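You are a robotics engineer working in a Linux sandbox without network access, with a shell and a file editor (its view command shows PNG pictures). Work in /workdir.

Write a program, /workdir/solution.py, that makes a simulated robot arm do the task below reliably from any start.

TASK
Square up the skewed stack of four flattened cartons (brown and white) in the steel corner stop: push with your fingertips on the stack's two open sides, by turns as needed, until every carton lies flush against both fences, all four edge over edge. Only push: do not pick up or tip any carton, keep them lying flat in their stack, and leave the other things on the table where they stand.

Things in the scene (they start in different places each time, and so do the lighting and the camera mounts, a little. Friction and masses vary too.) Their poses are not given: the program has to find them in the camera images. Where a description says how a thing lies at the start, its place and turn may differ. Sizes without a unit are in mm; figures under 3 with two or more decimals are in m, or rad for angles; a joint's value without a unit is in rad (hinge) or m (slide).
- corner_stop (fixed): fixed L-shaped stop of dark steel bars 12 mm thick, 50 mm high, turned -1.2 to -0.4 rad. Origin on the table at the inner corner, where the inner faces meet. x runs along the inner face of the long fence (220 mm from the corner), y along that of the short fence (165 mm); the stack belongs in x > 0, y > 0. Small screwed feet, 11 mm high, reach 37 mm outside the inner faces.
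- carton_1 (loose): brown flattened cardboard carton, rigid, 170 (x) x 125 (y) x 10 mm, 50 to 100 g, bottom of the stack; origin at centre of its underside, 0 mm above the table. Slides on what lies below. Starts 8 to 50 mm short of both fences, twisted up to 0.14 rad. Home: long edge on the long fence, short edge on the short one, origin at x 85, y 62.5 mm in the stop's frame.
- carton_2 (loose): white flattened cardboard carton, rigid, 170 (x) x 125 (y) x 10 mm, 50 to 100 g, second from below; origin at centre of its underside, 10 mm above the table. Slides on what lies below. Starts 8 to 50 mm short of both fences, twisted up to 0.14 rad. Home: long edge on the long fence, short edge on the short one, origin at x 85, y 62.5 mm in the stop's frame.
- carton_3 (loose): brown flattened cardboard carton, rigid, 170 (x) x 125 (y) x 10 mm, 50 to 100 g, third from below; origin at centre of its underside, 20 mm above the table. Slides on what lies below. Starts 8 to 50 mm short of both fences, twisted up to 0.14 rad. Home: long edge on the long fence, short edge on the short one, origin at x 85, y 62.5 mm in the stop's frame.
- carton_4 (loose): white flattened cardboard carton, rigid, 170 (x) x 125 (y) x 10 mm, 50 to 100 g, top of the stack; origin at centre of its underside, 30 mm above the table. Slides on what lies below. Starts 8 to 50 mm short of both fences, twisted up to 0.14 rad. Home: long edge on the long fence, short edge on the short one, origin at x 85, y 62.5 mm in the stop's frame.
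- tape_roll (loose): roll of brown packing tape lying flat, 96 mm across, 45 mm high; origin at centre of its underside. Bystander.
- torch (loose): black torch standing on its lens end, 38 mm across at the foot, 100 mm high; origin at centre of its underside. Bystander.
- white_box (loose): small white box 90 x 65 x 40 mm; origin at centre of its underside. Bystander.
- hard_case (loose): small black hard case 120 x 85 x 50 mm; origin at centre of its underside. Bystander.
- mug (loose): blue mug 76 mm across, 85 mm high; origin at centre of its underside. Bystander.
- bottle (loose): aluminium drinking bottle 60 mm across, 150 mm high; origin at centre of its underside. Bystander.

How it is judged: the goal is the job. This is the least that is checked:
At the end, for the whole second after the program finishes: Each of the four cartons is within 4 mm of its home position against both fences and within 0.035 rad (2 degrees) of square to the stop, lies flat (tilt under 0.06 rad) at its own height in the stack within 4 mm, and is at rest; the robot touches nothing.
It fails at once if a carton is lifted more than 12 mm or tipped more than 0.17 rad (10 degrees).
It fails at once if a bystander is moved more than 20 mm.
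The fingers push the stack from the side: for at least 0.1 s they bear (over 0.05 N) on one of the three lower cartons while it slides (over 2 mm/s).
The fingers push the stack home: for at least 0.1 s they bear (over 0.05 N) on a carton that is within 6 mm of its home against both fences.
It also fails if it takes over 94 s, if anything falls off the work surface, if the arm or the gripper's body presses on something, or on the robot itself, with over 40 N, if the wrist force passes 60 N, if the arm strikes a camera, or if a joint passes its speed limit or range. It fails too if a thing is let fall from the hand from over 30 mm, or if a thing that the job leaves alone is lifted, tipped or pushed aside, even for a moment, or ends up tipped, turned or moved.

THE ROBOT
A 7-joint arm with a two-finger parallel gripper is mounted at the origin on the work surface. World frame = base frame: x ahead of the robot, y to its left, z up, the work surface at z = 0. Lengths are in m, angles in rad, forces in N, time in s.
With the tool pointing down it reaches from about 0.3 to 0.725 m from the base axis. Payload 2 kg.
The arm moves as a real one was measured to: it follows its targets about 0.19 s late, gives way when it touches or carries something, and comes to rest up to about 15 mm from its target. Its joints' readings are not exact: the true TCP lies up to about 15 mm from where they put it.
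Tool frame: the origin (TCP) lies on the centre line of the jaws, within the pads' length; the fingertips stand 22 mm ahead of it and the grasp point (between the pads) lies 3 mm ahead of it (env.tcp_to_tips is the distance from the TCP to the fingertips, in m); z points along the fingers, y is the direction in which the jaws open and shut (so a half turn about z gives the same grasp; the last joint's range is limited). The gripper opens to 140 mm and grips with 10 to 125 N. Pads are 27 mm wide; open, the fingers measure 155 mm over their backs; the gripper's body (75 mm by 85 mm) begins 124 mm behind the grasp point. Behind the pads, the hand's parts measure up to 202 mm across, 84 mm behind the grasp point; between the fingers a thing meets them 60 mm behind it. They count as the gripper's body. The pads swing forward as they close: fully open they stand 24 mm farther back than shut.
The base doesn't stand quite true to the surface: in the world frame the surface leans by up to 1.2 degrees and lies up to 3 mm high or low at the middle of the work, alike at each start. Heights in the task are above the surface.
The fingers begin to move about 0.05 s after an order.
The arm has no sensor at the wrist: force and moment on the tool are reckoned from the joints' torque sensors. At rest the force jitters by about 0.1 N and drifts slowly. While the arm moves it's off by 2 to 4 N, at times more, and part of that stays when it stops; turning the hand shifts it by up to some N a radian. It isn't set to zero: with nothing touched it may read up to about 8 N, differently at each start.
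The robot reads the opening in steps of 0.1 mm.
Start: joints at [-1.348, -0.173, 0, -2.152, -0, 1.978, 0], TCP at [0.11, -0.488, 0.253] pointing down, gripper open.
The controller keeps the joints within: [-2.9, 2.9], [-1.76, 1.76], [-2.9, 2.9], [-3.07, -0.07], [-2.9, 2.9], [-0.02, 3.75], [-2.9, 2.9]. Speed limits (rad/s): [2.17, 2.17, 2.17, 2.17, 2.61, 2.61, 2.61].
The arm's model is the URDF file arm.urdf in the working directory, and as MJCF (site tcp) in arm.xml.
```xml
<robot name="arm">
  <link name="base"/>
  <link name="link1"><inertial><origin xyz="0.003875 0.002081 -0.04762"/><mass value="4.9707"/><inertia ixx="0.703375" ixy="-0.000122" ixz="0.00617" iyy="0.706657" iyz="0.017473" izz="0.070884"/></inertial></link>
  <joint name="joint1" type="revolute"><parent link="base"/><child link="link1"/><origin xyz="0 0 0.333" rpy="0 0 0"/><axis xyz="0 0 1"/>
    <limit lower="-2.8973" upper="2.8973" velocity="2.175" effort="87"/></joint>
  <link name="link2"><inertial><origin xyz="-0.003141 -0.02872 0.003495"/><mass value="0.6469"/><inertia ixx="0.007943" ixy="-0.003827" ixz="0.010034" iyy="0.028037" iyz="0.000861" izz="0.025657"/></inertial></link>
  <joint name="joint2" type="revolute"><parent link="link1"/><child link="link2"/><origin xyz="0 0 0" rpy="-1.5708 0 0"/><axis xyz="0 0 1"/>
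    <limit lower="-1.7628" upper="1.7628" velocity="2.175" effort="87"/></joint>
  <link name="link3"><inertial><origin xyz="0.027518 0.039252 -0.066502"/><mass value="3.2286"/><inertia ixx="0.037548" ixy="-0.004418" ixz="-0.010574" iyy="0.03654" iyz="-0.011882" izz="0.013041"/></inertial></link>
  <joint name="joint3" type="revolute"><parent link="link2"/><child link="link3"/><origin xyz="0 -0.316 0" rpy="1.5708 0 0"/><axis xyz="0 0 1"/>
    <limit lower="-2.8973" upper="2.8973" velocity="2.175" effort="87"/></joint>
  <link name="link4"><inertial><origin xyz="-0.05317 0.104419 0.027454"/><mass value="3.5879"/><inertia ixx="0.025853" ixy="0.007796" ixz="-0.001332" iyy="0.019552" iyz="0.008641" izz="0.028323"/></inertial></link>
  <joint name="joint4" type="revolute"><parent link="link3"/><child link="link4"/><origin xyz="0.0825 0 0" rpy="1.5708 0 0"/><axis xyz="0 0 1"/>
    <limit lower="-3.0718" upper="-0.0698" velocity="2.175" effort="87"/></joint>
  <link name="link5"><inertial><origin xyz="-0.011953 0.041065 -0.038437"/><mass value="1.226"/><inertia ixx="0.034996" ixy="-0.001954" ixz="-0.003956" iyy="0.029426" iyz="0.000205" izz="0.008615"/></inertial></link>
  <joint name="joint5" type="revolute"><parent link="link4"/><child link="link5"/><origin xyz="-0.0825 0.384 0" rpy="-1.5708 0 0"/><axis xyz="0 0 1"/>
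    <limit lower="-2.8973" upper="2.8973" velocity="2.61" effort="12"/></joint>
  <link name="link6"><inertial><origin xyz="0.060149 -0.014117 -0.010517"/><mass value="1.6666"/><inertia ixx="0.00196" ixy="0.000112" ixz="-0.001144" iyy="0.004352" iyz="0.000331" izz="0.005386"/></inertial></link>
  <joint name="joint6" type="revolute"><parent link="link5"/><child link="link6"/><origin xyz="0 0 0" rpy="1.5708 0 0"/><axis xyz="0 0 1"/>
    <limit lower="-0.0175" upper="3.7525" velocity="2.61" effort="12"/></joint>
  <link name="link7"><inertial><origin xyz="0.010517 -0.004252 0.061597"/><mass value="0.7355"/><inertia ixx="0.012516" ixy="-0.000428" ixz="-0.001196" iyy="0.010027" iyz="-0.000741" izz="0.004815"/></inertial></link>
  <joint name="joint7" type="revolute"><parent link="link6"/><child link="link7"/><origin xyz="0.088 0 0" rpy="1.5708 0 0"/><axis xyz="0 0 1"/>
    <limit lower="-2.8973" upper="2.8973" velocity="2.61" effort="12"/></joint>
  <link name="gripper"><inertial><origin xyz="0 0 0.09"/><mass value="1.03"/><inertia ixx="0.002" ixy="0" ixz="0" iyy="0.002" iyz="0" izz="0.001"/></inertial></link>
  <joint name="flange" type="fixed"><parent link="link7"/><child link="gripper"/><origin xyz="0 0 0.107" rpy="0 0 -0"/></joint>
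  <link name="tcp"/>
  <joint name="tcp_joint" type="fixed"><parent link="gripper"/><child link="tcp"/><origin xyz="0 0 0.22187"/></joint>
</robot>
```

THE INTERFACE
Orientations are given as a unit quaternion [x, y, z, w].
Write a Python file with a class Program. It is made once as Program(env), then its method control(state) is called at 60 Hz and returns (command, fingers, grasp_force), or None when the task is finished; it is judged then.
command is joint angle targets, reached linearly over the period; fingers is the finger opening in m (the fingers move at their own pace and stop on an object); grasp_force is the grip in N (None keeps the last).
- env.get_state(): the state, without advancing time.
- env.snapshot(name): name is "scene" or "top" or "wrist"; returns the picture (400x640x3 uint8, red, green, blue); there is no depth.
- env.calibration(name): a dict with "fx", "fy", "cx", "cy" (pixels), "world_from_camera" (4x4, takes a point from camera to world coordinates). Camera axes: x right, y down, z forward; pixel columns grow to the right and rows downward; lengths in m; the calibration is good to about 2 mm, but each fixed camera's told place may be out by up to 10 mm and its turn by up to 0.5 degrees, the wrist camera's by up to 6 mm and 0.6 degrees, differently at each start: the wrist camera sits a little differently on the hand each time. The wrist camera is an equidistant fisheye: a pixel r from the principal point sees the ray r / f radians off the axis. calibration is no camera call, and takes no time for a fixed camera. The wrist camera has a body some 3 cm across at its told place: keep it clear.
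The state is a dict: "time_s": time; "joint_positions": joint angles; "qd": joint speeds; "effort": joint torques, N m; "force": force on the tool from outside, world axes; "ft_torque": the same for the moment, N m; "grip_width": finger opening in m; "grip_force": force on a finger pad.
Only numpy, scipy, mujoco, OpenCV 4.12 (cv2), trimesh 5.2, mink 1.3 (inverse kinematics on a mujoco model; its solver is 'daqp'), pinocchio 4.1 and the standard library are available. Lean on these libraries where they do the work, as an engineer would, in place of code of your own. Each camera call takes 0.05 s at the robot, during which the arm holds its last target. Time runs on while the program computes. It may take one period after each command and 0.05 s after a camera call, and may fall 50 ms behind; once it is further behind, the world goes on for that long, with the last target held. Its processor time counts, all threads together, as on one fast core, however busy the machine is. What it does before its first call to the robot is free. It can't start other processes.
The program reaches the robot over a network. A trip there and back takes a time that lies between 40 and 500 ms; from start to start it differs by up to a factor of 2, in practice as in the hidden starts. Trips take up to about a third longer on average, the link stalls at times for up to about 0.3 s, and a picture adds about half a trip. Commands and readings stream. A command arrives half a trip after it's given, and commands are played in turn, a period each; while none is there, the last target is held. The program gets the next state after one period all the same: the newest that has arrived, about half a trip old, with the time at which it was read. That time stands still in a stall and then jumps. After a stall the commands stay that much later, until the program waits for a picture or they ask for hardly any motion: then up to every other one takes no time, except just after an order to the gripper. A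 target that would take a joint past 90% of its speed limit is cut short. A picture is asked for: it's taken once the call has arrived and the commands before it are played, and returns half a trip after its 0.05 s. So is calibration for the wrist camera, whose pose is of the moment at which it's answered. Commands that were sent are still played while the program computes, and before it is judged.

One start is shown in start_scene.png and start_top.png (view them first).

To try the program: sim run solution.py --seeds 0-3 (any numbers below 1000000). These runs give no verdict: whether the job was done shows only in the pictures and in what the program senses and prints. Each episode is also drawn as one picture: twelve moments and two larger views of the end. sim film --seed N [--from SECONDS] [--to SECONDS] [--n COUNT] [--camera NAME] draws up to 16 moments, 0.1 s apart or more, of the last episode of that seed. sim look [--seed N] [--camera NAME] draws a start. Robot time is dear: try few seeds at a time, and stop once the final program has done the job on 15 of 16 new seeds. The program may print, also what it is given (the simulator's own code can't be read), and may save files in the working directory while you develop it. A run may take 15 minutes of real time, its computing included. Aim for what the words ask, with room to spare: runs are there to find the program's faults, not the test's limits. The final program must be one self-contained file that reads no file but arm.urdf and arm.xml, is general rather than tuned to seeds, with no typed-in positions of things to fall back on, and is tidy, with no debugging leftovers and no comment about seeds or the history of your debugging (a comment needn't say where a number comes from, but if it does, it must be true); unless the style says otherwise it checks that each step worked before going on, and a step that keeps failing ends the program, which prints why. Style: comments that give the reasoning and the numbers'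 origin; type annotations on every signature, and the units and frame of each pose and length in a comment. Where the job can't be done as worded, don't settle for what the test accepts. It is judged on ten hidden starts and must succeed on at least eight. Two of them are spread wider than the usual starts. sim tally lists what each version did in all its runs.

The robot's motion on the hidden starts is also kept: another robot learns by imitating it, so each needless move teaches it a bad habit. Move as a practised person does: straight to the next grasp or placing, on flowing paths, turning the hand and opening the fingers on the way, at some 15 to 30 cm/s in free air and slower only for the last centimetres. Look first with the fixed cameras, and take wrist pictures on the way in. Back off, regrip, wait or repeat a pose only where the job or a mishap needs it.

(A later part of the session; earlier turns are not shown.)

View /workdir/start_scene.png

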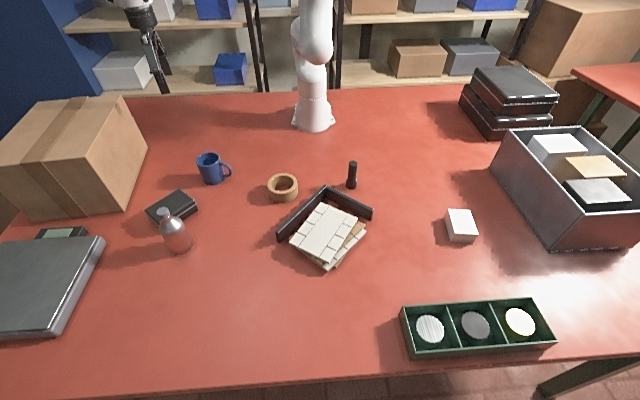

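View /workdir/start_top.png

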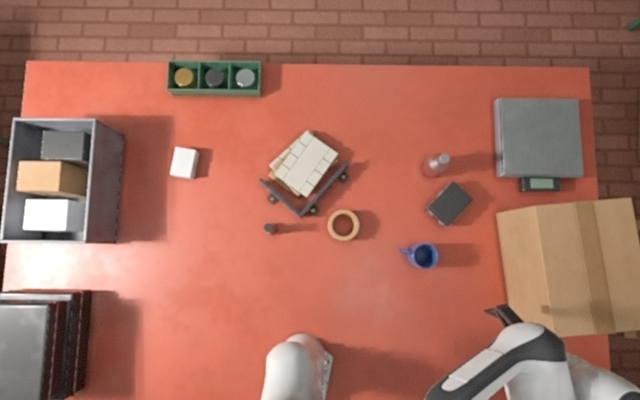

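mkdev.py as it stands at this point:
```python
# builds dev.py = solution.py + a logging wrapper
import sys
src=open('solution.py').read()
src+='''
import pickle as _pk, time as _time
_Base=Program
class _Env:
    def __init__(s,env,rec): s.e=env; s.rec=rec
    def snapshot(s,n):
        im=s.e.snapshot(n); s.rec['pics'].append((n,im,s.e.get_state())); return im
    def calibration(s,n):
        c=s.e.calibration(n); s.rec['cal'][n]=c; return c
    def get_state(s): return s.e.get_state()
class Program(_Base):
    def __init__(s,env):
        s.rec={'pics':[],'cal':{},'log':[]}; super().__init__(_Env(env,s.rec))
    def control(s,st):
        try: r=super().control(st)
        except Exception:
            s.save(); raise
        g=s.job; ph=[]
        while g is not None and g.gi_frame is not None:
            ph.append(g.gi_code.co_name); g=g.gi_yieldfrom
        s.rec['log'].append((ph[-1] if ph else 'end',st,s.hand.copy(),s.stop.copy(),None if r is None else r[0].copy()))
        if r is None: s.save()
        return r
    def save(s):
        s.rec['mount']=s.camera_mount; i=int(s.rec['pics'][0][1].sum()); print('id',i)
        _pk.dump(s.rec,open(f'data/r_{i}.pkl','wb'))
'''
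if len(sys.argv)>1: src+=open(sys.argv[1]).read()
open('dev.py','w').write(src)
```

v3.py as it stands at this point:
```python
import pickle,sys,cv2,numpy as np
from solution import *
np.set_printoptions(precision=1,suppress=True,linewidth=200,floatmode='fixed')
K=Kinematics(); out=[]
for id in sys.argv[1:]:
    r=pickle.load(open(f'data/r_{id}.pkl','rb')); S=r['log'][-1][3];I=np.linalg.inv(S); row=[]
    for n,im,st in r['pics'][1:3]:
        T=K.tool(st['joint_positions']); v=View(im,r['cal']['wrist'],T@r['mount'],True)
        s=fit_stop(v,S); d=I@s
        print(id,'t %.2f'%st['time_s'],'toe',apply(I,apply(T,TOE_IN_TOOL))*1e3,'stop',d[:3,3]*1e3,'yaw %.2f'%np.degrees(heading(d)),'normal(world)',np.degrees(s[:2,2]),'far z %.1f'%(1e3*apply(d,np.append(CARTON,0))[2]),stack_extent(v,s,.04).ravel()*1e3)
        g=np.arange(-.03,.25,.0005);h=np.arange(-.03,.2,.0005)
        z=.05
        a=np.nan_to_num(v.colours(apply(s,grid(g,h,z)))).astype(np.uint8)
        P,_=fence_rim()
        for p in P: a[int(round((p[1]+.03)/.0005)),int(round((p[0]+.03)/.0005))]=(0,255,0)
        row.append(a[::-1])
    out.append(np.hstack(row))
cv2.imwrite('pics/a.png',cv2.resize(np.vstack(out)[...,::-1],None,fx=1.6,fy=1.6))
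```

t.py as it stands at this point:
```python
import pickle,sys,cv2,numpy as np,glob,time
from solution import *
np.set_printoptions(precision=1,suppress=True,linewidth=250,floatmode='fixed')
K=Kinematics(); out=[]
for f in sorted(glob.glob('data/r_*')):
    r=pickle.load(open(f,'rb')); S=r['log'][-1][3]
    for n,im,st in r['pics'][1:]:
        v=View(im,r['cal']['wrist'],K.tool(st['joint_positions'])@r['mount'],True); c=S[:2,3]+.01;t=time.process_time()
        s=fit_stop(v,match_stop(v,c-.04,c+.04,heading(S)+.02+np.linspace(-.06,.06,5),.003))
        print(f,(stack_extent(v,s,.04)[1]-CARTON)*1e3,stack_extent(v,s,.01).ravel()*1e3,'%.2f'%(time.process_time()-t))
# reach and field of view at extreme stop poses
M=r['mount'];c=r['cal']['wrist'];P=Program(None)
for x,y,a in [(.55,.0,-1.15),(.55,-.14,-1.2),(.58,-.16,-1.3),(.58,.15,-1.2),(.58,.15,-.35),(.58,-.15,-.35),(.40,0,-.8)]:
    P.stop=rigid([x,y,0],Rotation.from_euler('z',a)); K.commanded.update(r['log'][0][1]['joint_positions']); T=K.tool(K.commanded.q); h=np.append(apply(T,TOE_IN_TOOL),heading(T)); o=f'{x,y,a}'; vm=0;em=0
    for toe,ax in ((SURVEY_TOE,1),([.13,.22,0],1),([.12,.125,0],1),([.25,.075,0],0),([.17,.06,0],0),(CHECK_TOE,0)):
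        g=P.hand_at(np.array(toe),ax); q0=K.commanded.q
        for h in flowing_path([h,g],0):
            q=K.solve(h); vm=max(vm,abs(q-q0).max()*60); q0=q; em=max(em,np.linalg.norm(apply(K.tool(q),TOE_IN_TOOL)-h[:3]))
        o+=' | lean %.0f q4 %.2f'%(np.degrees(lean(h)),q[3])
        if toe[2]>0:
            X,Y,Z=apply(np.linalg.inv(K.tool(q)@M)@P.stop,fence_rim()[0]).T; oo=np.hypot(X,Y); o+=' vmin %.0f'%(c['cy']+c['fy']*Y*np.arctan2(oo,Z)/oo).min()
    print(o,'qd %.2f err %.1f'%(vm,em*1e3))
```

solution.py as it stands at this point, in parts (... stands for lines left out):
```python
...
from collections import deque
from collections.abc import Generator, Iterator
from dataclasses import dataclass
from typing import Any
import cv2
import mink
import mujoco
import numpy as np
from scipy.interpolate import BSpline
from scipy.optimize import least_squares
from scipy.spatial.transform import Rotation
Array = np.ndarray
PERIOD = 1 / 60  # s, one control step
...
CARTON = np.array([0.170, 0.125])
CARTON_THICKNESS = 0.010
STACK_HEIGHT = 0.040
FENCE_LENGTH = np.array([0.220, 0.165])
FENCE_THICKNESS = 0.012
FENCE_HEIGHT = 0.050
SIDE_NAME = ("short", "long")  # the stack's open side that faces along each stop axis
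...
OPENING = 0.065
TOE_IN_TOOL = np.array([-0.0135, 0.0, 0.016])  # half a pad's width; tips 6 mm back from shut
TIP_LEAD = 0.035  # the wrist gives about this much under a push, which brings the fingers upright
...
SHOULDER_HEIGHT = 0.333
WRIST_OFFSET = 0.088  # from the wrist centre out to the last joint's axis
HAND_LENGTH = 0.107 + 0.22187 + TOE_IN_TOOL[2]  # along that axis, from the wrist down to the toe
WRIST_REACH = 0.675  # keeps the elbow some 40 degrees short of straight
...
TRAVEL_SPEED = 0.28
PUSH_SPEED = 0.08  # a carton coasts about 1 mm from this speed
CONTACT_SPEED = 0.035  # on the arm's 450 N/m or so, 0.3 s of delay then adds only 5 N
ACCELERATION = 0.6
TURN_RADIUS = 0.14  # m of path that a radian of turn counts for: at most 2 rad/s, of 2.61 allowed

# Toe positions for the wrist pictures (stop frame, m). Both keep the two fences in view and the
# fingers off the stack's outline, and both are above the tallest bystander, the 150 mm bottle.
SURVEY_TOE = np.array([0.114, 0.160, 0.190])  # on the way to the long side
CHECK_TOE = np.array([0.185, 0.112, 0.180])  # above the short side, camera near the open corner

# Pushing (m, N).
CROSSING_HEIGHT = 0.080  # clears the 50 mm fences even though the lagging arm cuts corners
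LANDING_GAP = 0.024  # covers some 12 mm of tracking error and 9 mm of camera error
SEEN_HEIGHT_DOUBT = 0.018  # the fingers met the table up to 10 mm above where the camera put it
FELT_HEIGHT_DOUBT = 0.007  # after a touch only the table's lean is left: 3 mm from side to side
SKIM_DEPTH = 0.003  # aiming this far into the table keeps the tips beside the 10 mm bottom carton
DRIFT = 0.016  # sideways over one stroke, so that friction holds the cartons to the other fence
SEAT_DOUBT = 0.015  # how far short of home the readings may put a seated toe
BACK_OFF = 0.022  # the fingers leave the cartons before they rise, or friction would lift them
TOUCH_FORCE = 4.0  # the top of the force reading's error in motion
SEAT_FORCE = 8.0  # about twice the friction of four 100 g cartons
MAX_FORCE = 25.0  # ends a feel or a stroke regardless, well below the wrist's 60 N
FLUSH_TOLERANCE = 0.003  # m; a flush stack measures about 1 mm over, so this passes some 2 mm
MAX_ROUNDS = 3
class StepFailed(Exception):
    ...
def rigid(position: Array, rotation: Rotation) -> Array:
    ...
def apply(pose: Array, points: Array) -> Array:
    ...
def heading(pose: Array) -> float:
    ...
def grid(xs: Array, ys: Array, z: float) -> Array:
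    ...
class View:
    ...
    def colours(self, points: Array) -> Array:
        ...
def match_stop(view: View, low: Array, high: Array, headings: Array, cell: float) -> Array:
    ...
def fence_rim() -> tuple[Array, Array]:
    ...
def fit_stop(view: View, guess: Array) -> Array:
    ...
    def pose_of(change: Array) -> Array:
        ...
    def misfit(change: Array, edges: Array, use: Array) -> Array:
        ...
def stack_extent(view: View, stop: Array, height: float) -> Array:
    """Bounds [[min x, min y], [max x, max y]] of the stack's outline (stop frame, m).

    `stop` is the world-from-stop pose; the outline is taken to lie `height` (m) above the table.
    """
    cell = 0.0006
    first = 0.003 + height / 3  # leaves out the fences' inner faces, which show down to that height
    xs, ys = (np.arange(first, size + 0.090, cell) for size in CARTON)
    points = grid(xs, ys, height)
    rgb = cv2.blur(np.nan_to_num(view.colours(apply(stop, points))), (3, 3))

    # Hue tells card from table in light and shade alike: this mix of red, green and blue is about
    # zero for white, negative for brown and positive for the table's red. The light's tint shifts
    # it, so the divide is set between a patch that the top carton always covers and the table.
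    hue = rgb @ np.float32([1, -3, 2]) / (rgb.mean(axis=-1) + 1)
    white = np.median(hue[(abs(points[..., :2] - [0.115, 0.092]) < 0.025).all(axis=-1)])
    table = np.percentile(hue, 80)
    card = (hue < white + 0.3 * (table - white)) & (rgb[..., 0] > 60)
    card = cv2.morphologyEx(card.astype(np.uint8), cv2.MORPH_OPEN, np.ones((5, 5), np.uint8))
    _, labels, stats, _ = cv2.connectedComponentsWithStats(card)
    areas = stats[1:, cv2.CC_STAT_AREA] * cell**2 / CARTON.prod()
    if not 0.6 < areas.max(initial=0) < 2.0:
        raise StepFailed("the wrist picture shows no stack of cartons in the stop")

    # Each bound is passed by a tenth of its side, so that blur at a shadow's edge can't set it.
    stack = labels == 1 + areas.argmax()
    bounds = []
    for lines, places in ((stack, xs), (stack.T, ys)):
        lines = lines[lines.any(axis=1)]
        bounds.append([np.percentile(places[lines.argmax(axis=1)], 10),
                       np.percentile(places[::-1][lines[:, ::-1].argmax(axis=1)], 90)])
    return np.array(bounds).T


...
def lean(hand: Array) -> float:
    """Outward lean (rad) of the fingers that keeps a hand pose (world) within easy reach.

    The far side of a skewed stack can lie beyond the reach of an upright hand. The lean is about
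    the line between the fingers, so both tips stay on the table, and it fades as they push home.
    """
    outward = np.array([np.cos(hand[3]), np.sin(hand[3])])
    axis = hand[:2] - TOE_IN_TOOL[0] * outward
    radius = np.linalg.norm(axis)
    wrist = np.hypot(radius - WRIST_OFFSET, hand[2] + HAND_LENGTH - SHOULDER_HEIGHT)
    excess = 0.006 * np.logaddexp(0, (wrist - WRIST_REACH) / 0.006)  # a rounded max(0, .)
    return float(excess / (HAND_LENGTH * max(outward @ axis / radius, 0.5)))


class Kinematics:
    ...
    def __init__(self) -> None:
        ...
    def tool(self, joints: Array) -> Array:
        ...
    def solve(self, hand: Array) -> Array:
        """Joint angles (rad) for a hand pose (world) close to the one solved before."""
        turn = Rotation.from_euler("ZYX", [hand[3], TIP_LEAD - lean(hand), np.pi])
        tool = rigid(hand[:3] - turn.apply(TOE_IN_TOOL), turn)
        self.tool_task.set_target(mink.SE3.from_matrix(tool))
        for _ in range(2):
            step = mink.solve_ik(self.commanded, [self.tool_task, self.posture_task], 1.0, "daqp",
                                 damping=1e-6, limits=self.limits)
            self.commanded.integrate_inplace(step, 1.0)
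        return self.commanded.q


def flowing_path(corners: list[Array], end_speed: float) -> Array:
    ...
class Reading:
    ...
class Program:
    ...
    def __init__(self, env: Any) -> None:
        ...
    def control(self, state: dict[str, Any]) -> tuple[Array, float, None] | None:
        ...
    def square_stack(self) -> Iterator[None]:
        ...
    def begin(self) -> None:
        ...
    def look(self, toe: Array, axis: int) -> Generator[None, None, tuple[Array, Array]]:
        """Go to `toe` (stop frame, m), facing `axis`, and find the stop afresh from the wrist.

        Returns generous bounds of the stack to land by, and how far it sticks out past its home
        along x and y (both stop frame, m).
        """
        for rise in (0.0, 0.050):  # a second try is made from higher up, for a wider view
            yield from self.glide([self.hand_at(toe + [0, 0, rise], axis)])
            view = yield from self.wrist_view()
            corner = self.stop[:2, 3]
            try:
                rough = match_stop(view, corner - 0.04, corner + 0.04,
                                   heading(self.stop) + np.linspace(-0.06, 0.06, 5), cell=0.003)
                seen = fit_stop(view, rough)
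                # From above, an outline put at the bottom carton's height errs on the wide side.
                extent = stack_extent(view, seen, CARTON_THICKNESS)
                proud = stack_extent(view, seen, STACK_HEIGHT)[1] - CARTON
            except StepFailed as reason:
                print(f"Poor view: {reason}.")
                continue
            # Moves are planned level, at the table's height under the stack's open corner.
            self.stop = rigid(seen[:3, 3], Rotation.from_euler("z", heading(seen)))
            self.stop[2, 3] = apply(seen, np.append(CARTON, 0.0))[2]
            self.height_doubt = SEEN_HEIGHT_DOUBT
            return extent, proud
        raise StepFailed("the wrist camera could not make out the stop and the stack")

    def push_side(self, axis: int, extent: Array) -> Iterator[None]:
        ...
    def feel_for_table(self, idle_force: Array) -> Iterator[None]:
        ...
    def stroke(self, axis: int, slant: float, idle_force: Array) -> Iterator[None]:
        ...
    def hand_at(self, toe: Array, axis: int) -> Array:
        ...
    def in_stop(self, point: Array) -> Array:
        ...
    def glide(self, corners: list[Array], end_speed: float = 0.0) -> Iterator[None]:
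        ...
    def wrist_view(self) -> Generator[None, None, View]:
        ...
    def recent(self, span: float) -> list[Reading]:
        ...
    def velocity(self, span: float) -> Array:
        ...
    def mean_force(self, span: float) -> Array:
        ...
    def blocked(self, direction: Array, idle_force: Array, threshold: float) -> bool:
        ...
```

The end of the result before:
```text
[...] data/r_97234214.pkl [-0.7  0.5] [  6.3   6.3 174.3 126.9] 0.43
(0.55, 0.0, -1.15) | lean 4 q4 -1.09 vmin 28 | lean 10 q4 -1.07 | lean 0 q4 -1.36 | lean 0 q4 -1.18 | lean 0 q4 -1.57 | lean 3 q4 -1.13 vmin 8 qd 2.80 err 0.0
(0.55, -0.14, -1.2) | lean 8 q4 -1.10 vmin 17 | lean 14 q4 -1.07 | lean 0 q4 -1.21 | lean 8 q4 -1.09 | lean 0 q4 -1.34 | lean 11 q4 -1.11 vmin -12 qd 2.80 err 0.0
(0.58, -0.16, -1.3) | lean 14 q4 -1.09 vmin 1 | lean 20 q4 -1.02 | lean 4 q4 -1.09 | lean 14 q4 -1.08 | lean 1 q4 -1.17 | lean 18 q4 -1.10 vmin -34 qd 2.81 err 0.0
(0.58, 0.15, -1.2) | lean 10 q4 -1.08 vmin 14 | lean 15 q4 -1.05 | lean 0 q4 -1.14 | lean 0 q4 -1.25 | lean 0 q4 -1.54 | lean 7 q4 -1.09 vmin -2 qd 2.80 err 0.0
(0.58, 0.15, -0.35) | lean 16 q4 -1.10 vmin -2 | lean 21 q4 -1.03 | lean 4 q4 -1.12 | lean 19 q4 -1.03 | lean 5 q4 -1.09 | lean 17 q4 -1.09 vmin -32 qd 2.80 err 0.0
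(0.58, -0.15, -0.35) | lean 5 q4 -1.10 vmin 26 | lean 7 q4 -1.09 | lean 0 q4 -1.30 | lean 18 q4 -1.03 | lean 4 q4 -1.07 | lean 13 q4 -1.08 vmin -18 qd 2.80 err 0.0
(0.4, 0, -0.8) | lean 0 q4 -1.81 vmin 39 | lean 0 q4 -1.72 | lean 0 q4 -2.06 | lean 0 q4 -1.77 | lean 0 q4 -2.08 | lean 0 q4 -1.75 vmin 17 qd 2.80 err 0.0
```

```bash
cd /workdir; python - <<'E'
s=open('solution.py').read()
s=s.replace('''    """Outward lean (rad) of the fingers that keeps a hand pose (world) within easy reach.

    The far side of a skewed stack can lie beyond the reach of an upright hand. The lean is about
    the line between the fingers, so both tips stay on the table, and it fades as they push home.
    """''','''    """How far (rad) the fingers point outward, away from the stack, at a hand pose (world).

    The far side of a skewed stack can lie beyond the reach of an upright hand, so the hand leans
    just enough to keep the elbow bent. It leans about the line between the fingers, so both tips
    stay on the table, and less and less as they push home. Near the table the tips lead a little.
    """''')
s=s.replace('''    return float(excess / (HAND_LENGTH * max(outward @ axis / radius, 0.5)))''','''    lead = TIP_LEAD * np.interp(hand[2], [0.05, 0.20], [1.0, 0.0])
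    return float(excess / (HAND_LENGTH * max(outward @ axis / radius, 0.5)) - lead)''')
s=s.replace("TIP_LEAD - lean(hand), np.pi","-lean(hand), np.pi").replace("[0.185, 0.112, 0.180]","[0.175, 0.112, 0.180]")
s=s.replace('''        for rise in (0.0, 0.050):''','''        # A leaning hand turns the camera away from the fences; standing nearer makes up for it.
        toe = toe - 0.1 * lean(self.hand_at(toe, axis)) * np.eye(3)[axis]
        for rise in (0.0, 0.050):''')
s=s.replace("cell = 0.0006","cell = 0.0008").replace("np.ones((5, 5), np.uint8)","np.ones((3, 3), np.uint8)")
open('solution.py','w').write(s)
t=open('t.py').read().replace("        g=P.hand_at","        toe=np.array(toe,float); toe[ax]-=(toe[2]>0)*.1*lean(P.hand_at(toe,ax))\n        g=P.hand_at"); open('t.py','w').write(t)
E
OMP_NUM_THREADS=1 python t.py; python mkdev.py; sim run dev.py --seeds 10,41,36,25 | tee out.txt; python v4.py $(grep -oP 'id \K\d+' out.txt); python v3.py $(grep -oP 'id \K\d+' out.txt)
```

View /workdir/pics/a.png

```text
data/r_81610861.pkl [47.1 45.7] [ 20.7  29.5 226.3 176.7] 0.32
data/r_81610861.pkl [-0.1  0.9] [  6.3   6.3 173.5 127.1] 0.29
data/r_84060444.pkl [35.1 52.9] [ 16.7  21.5 214.3 183.9] 0.26
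data/r_84060444.pkl [0.7 0.9] [  6.3   6.3 174.3 127.9] 0.26
data/r_84060444.pkl [0.7 0.9] [  6.3   6.3 174.3 127.9] 0.25
data/r_84060444.pkl [1.5 0.9] [  6.3   6.3 174.3 128.7] 0.24
data/r_90755200.pkl [45.5 49.7] [ 24.7  28.7 225.5 183.1] 0.23
data/r_90755200.pkl [-0.1  0.9] [  6.3   6.3 174.3 127.9] 0.25
data/r_96042042.pkl [28.7 41.7] [ 14.3  22.3 208.7 171.9] 0.23
data/r_96042042.pkl [-0.1  0.9] [  6.3   6.3 174.3 126.3] 0.25
data/r_97234214.pkl [43.1 50.6] [ 25.5  15.1 222.3 183.1] 0.23
data/r_97234214.pkl [-0.9  0.1] [  6.3   6.3 174.3 127.1] 0.27
(0.55, 0.0, -1.15) | lean 3 q4 -1.18 vmin 32 | lean 8 q4 -1.07 | lean -2 q4 -1.36 | lean -2 q4 -1.18 | lean -2 q4 -1.57 | lean 1 q4 -1.19 vmin 18 qd 1.43 err 0.0
(0.55, -0.14, -1.2) | lean 6 q4 -1.17 vmin 30 | lean 12 q4 -1.07 | lean -2 q4 -1.21 | lean 6 q4 -1.09 | lean -2 q4 -1.34 | lean 7 q4 -1.17 vmin 15 qd 1.61 err 0.0
(0.58, -0.16, -1.3) | lean 10 q4 -1.18 vmin 28 | lean 18 q4 -1.02 | lean 2 q4 -1.09 | lean 12 q4 -1.08 | lean -1 q4 -1.17 | lean 13 q4 -1.16 vmin 11 qd 1.78 err 0.0
(0.58, 0.15, -1.2) | lean 7 q4 -1.18 vmin 30 | lean 13 q4 -1.05 | lean -2 q4 -1.14 | lean -2 q4 -1.25 | lean -2 q4 -1.54 | lean 5 q4 -1.13 vmin 15 qd 1.43 err 0.0
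(0.58, 0.15, -0.35) | lean 12 q4 -1.17 vmin 27 | lean 19 q4 -1.03 | lean 2 q4 -1.12 | lean 17 q4 -1.03 | lean 3 q4 -1.09 | lean 11 q4 -1.17 vmin 13 qd 1.90 err 0.0
(0.58, -0.15, -0.35) | lean 4 q4 -1.14 vmin 30 | lean 5 q4 -1.09 | lean -2 q4 -1.30 | lean 16 q4 -1.03 | lean 2 q4 -1.07 | lean 8 q4 -1.17 vmin 14 qd 1.79 err 0.0
(0.4, 0, -0.8) | lean -0 q4 -1.85 vmin 34 | lean -2 q4 -1.72 | lean -2 q4 -2.06 | lean -2 q4 -1.77 | lean -2 q4 -2.08 | lean -0 q4 -1.82 vmin 20 qd 1.38 err 0.0
seed 10: ran (19.01 s, 0.07 s of it while the program computed)
  peaks (forces smoothed over 0.04 s; joint_speed as a share of its limit): {'wrist_N': 15.04, 'joint_speed': 0.55}
  printed:
    The stack sticks out by 0.9 mm on its long side and 0.7 mm on its short side.
    The stack is square in the stop.
    id 81318823
seed 41: ran (18.0 s, 0.08 s of it while the program computed)
  peaks (forces smoothed over 0.04 s; joint_speed as a share of its limit): {'wrist_N': 12.83, 'joint_speed': 0.53}
  printed:
    The stack sticks out by 0.9 mm on its long side and -0.1 mm on its short side.
    The stack is square in the stop.
    id 89836444
seed 36: ran (23.72 s, 0.12 s of it while the program computed)
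  peaks (forces smoothed over 0.04 s; joint_speed as a share of its limit): {'wrist_N': 12.7, 'joint_speed': 0.57}
  printed:
    Looking again: the push on the long side jammed 15 mm short of home.
    The stack sticks out by 0.1 mm on its long side and 31.9 mm on its short side.
    The stack sticks out by 0.1 mm on its long side and -0.1 mm on its short side.
    The stack is square in the stop.
    id 81640702
seed 25: ran (18.11 s, 0.13 s of it while the program computed)
  peaks (forces smoothed over 0.04 s; joint_speed as a share of its limit): {'wrist_N': 15.71, 'joint_speed': 0.54}
  printed:
    The stack sticks out by 0.9 mm on its long side and 1.5 mm on its short side.
    The stack is square in the stop.
    id 96418555
seed 10 drawn, picture: /workdir/pics/film_17_10.png
seed 25 drawn, picture: /workdir/pics/film_17_25.png
seed 36 drawn, picture: /workdir/pics/film_17_36.png
seed 41 drawn, picture: /workdir/pics/film_17_41.png
4 run
81318823 stop [574.4  26.8  -4.4] -1.08 ext [ 11.1  23.1 215.9 187.1] T 17.5
  ax 1 gap@42 13.4 land [123.7 211.3   8.8] vz -32 seat [110.3 124.2   9.4] zmax 0.6 lat -9.7 away 0.4 F [1.8 9.8 2.1] tilt 1.4 clear@4 0.9 lean 11.9
  ax 0 gap@42 18.9 land [236.7  73.7   7.5] vz -27 seat [155.8  64.7   8.5] zmax 1.0 lat -5.2 away 0.8 F [ 8.8  1.3 -0.4] tilt 0.5 clear@4 22.8 lean 1.5
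89836444 stop [507.3 -60.1   7.3] -0.54 ext [ 19.5  11.1 226.3 171.1] T 16.4
  ax 1 gap@42 18.4 land [128.6 194.2  -1.2] vz -38 seat [122.5 129.8  -2.8] zmax 0.2 lat -10.0 away 0.1 F [-0.3  8.2  0.4] tilt -0.4 clear@4 21.5 lean -2.0
  ax 0 gap@42 14.3 land [246.6  69.9  -4.1] vz -30 seat [163.3  60.2  -3.8] zmax 0.4 lat -5.3 away 0.8 F [8.3 2.1 0.4] tilt 1.2 clear@4 15.0 lean 1.7
81640702 stop [492.5 -58.1   0.7] -0.87 ext [ 15.9  24.7 215.1 178.3] T 22.2
  ax 1 gap@42 15.4 land [121.0 200.1   5.0] vz -41 seat [117.6 140.4   3.6] zmax 0.2 lat -5.6 away 0.3 F [2.0 9.1 0.7] tilt 0.1 clear@4 18.1 lean -2.0
  ax 0 gap@42 7.5 land [227.4  72.9   2.8] vz -40 seat [162.4  69.1   2.6] zmax 0.2 lat -4.1 away 0.6 F [10.3  1.0  0.1] tilt 0.5 clear@4 16.6 lean -2.0
  ax 1 gap@42 -24.2 land [ 83.9 154.2   4.9] vz -17 seat [ 82.3 130.9   3.5] zmax 0.0 lat -1.5 away 0.3 F [ 0.6  8.7 -0.3] tilt 0.0 clear@4 17.4 lean -2.0
96418555 stop [512.2 -88.0   1.7] -0.89 ext [  6.3  20.7 203.9 167.1] T 16.6
  ax 1 gap@42 25.6 land [121.5 199.3   3.6] vz -40 seat [115.8 127.2   2.4] zmax 0.1 lat -7.5 away 0.2 F [-0.4  7.8  1.6] tilt -0.2 clear@4 19.1 lean -1.2
  ax 0 gap@42 28.1 land [236.3  66.9   1.3] vz -28 seat [155.9  61.5   1.4] zmax 0.1 lat -3.6 away 1.4 F [ 8.9  0.3 -1.9] tilt 1.0 clear@4 19.7 lean -0.8
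81318823 t 4.28 toe [ 95.8 152.1 198.3] stop [ 0.9 11.1  4.7] yaw -0.04 normal(world) [1.1 0.6] far z 2.0 [ 17.9  25.1 206.7 176.3]
81318823 t 17.62 toe [158.4 131.1 188.6] stop [-0.0 -0.1  4.4] yaw 0.02 normal(world) [2.0 1.3] far z -0.3 [ 16.3  16.3 170.7 125.9]
89836444 t 4.47 toe [ 95.0 176.7 185.5] stop [1.6 1.5 2.0] yaw 0.02 normal(world) [-0.3 -0.5] far z 3.3 [ 25.1  18.7 216.3 166.7]
89836444 t 16.58 toe [180.8 115.9 179.3] stop [ 0.0  0.2 -2.4] yaw -0.03 normal(world) [-0.8  0.6] far z 0.3 [ 16.3  16.3 169.9 125.9]
81640702 t 4.00 toe [105.1 167.4 192.7] stop [ 3.4 -2.5  3.0] yaw 0.43 normal(world) [-0.1  0.3] far z 3.5 [ 22.7  29.9 206.7 173.1]
81640702 t 10.62 toe [185.4 112.2 185.9] stop [-0.2 -0.3  0.2] yaw 0.06 normal(world) [ 0.1 -0.0] far z -0.1 [ 24.8  16.3 201.9 125.1]
96418555 t 4.03 toe [ 96.4 173.8 192.9] stop [ 5.4 10.7  3.1] yaw -0.16 normal(world) [0.2 2.1] far z 4.4 [ 24.3  26.7 207.5 170.7]
96418555 t 16.69 toe [179.4 127.1 187.4] stop [0.0 0.0 0.7] yaw 0.01 normal(world) [0.9 2.7] far z 0.1 [ 16.3  16.3 171.5 125.9]
```

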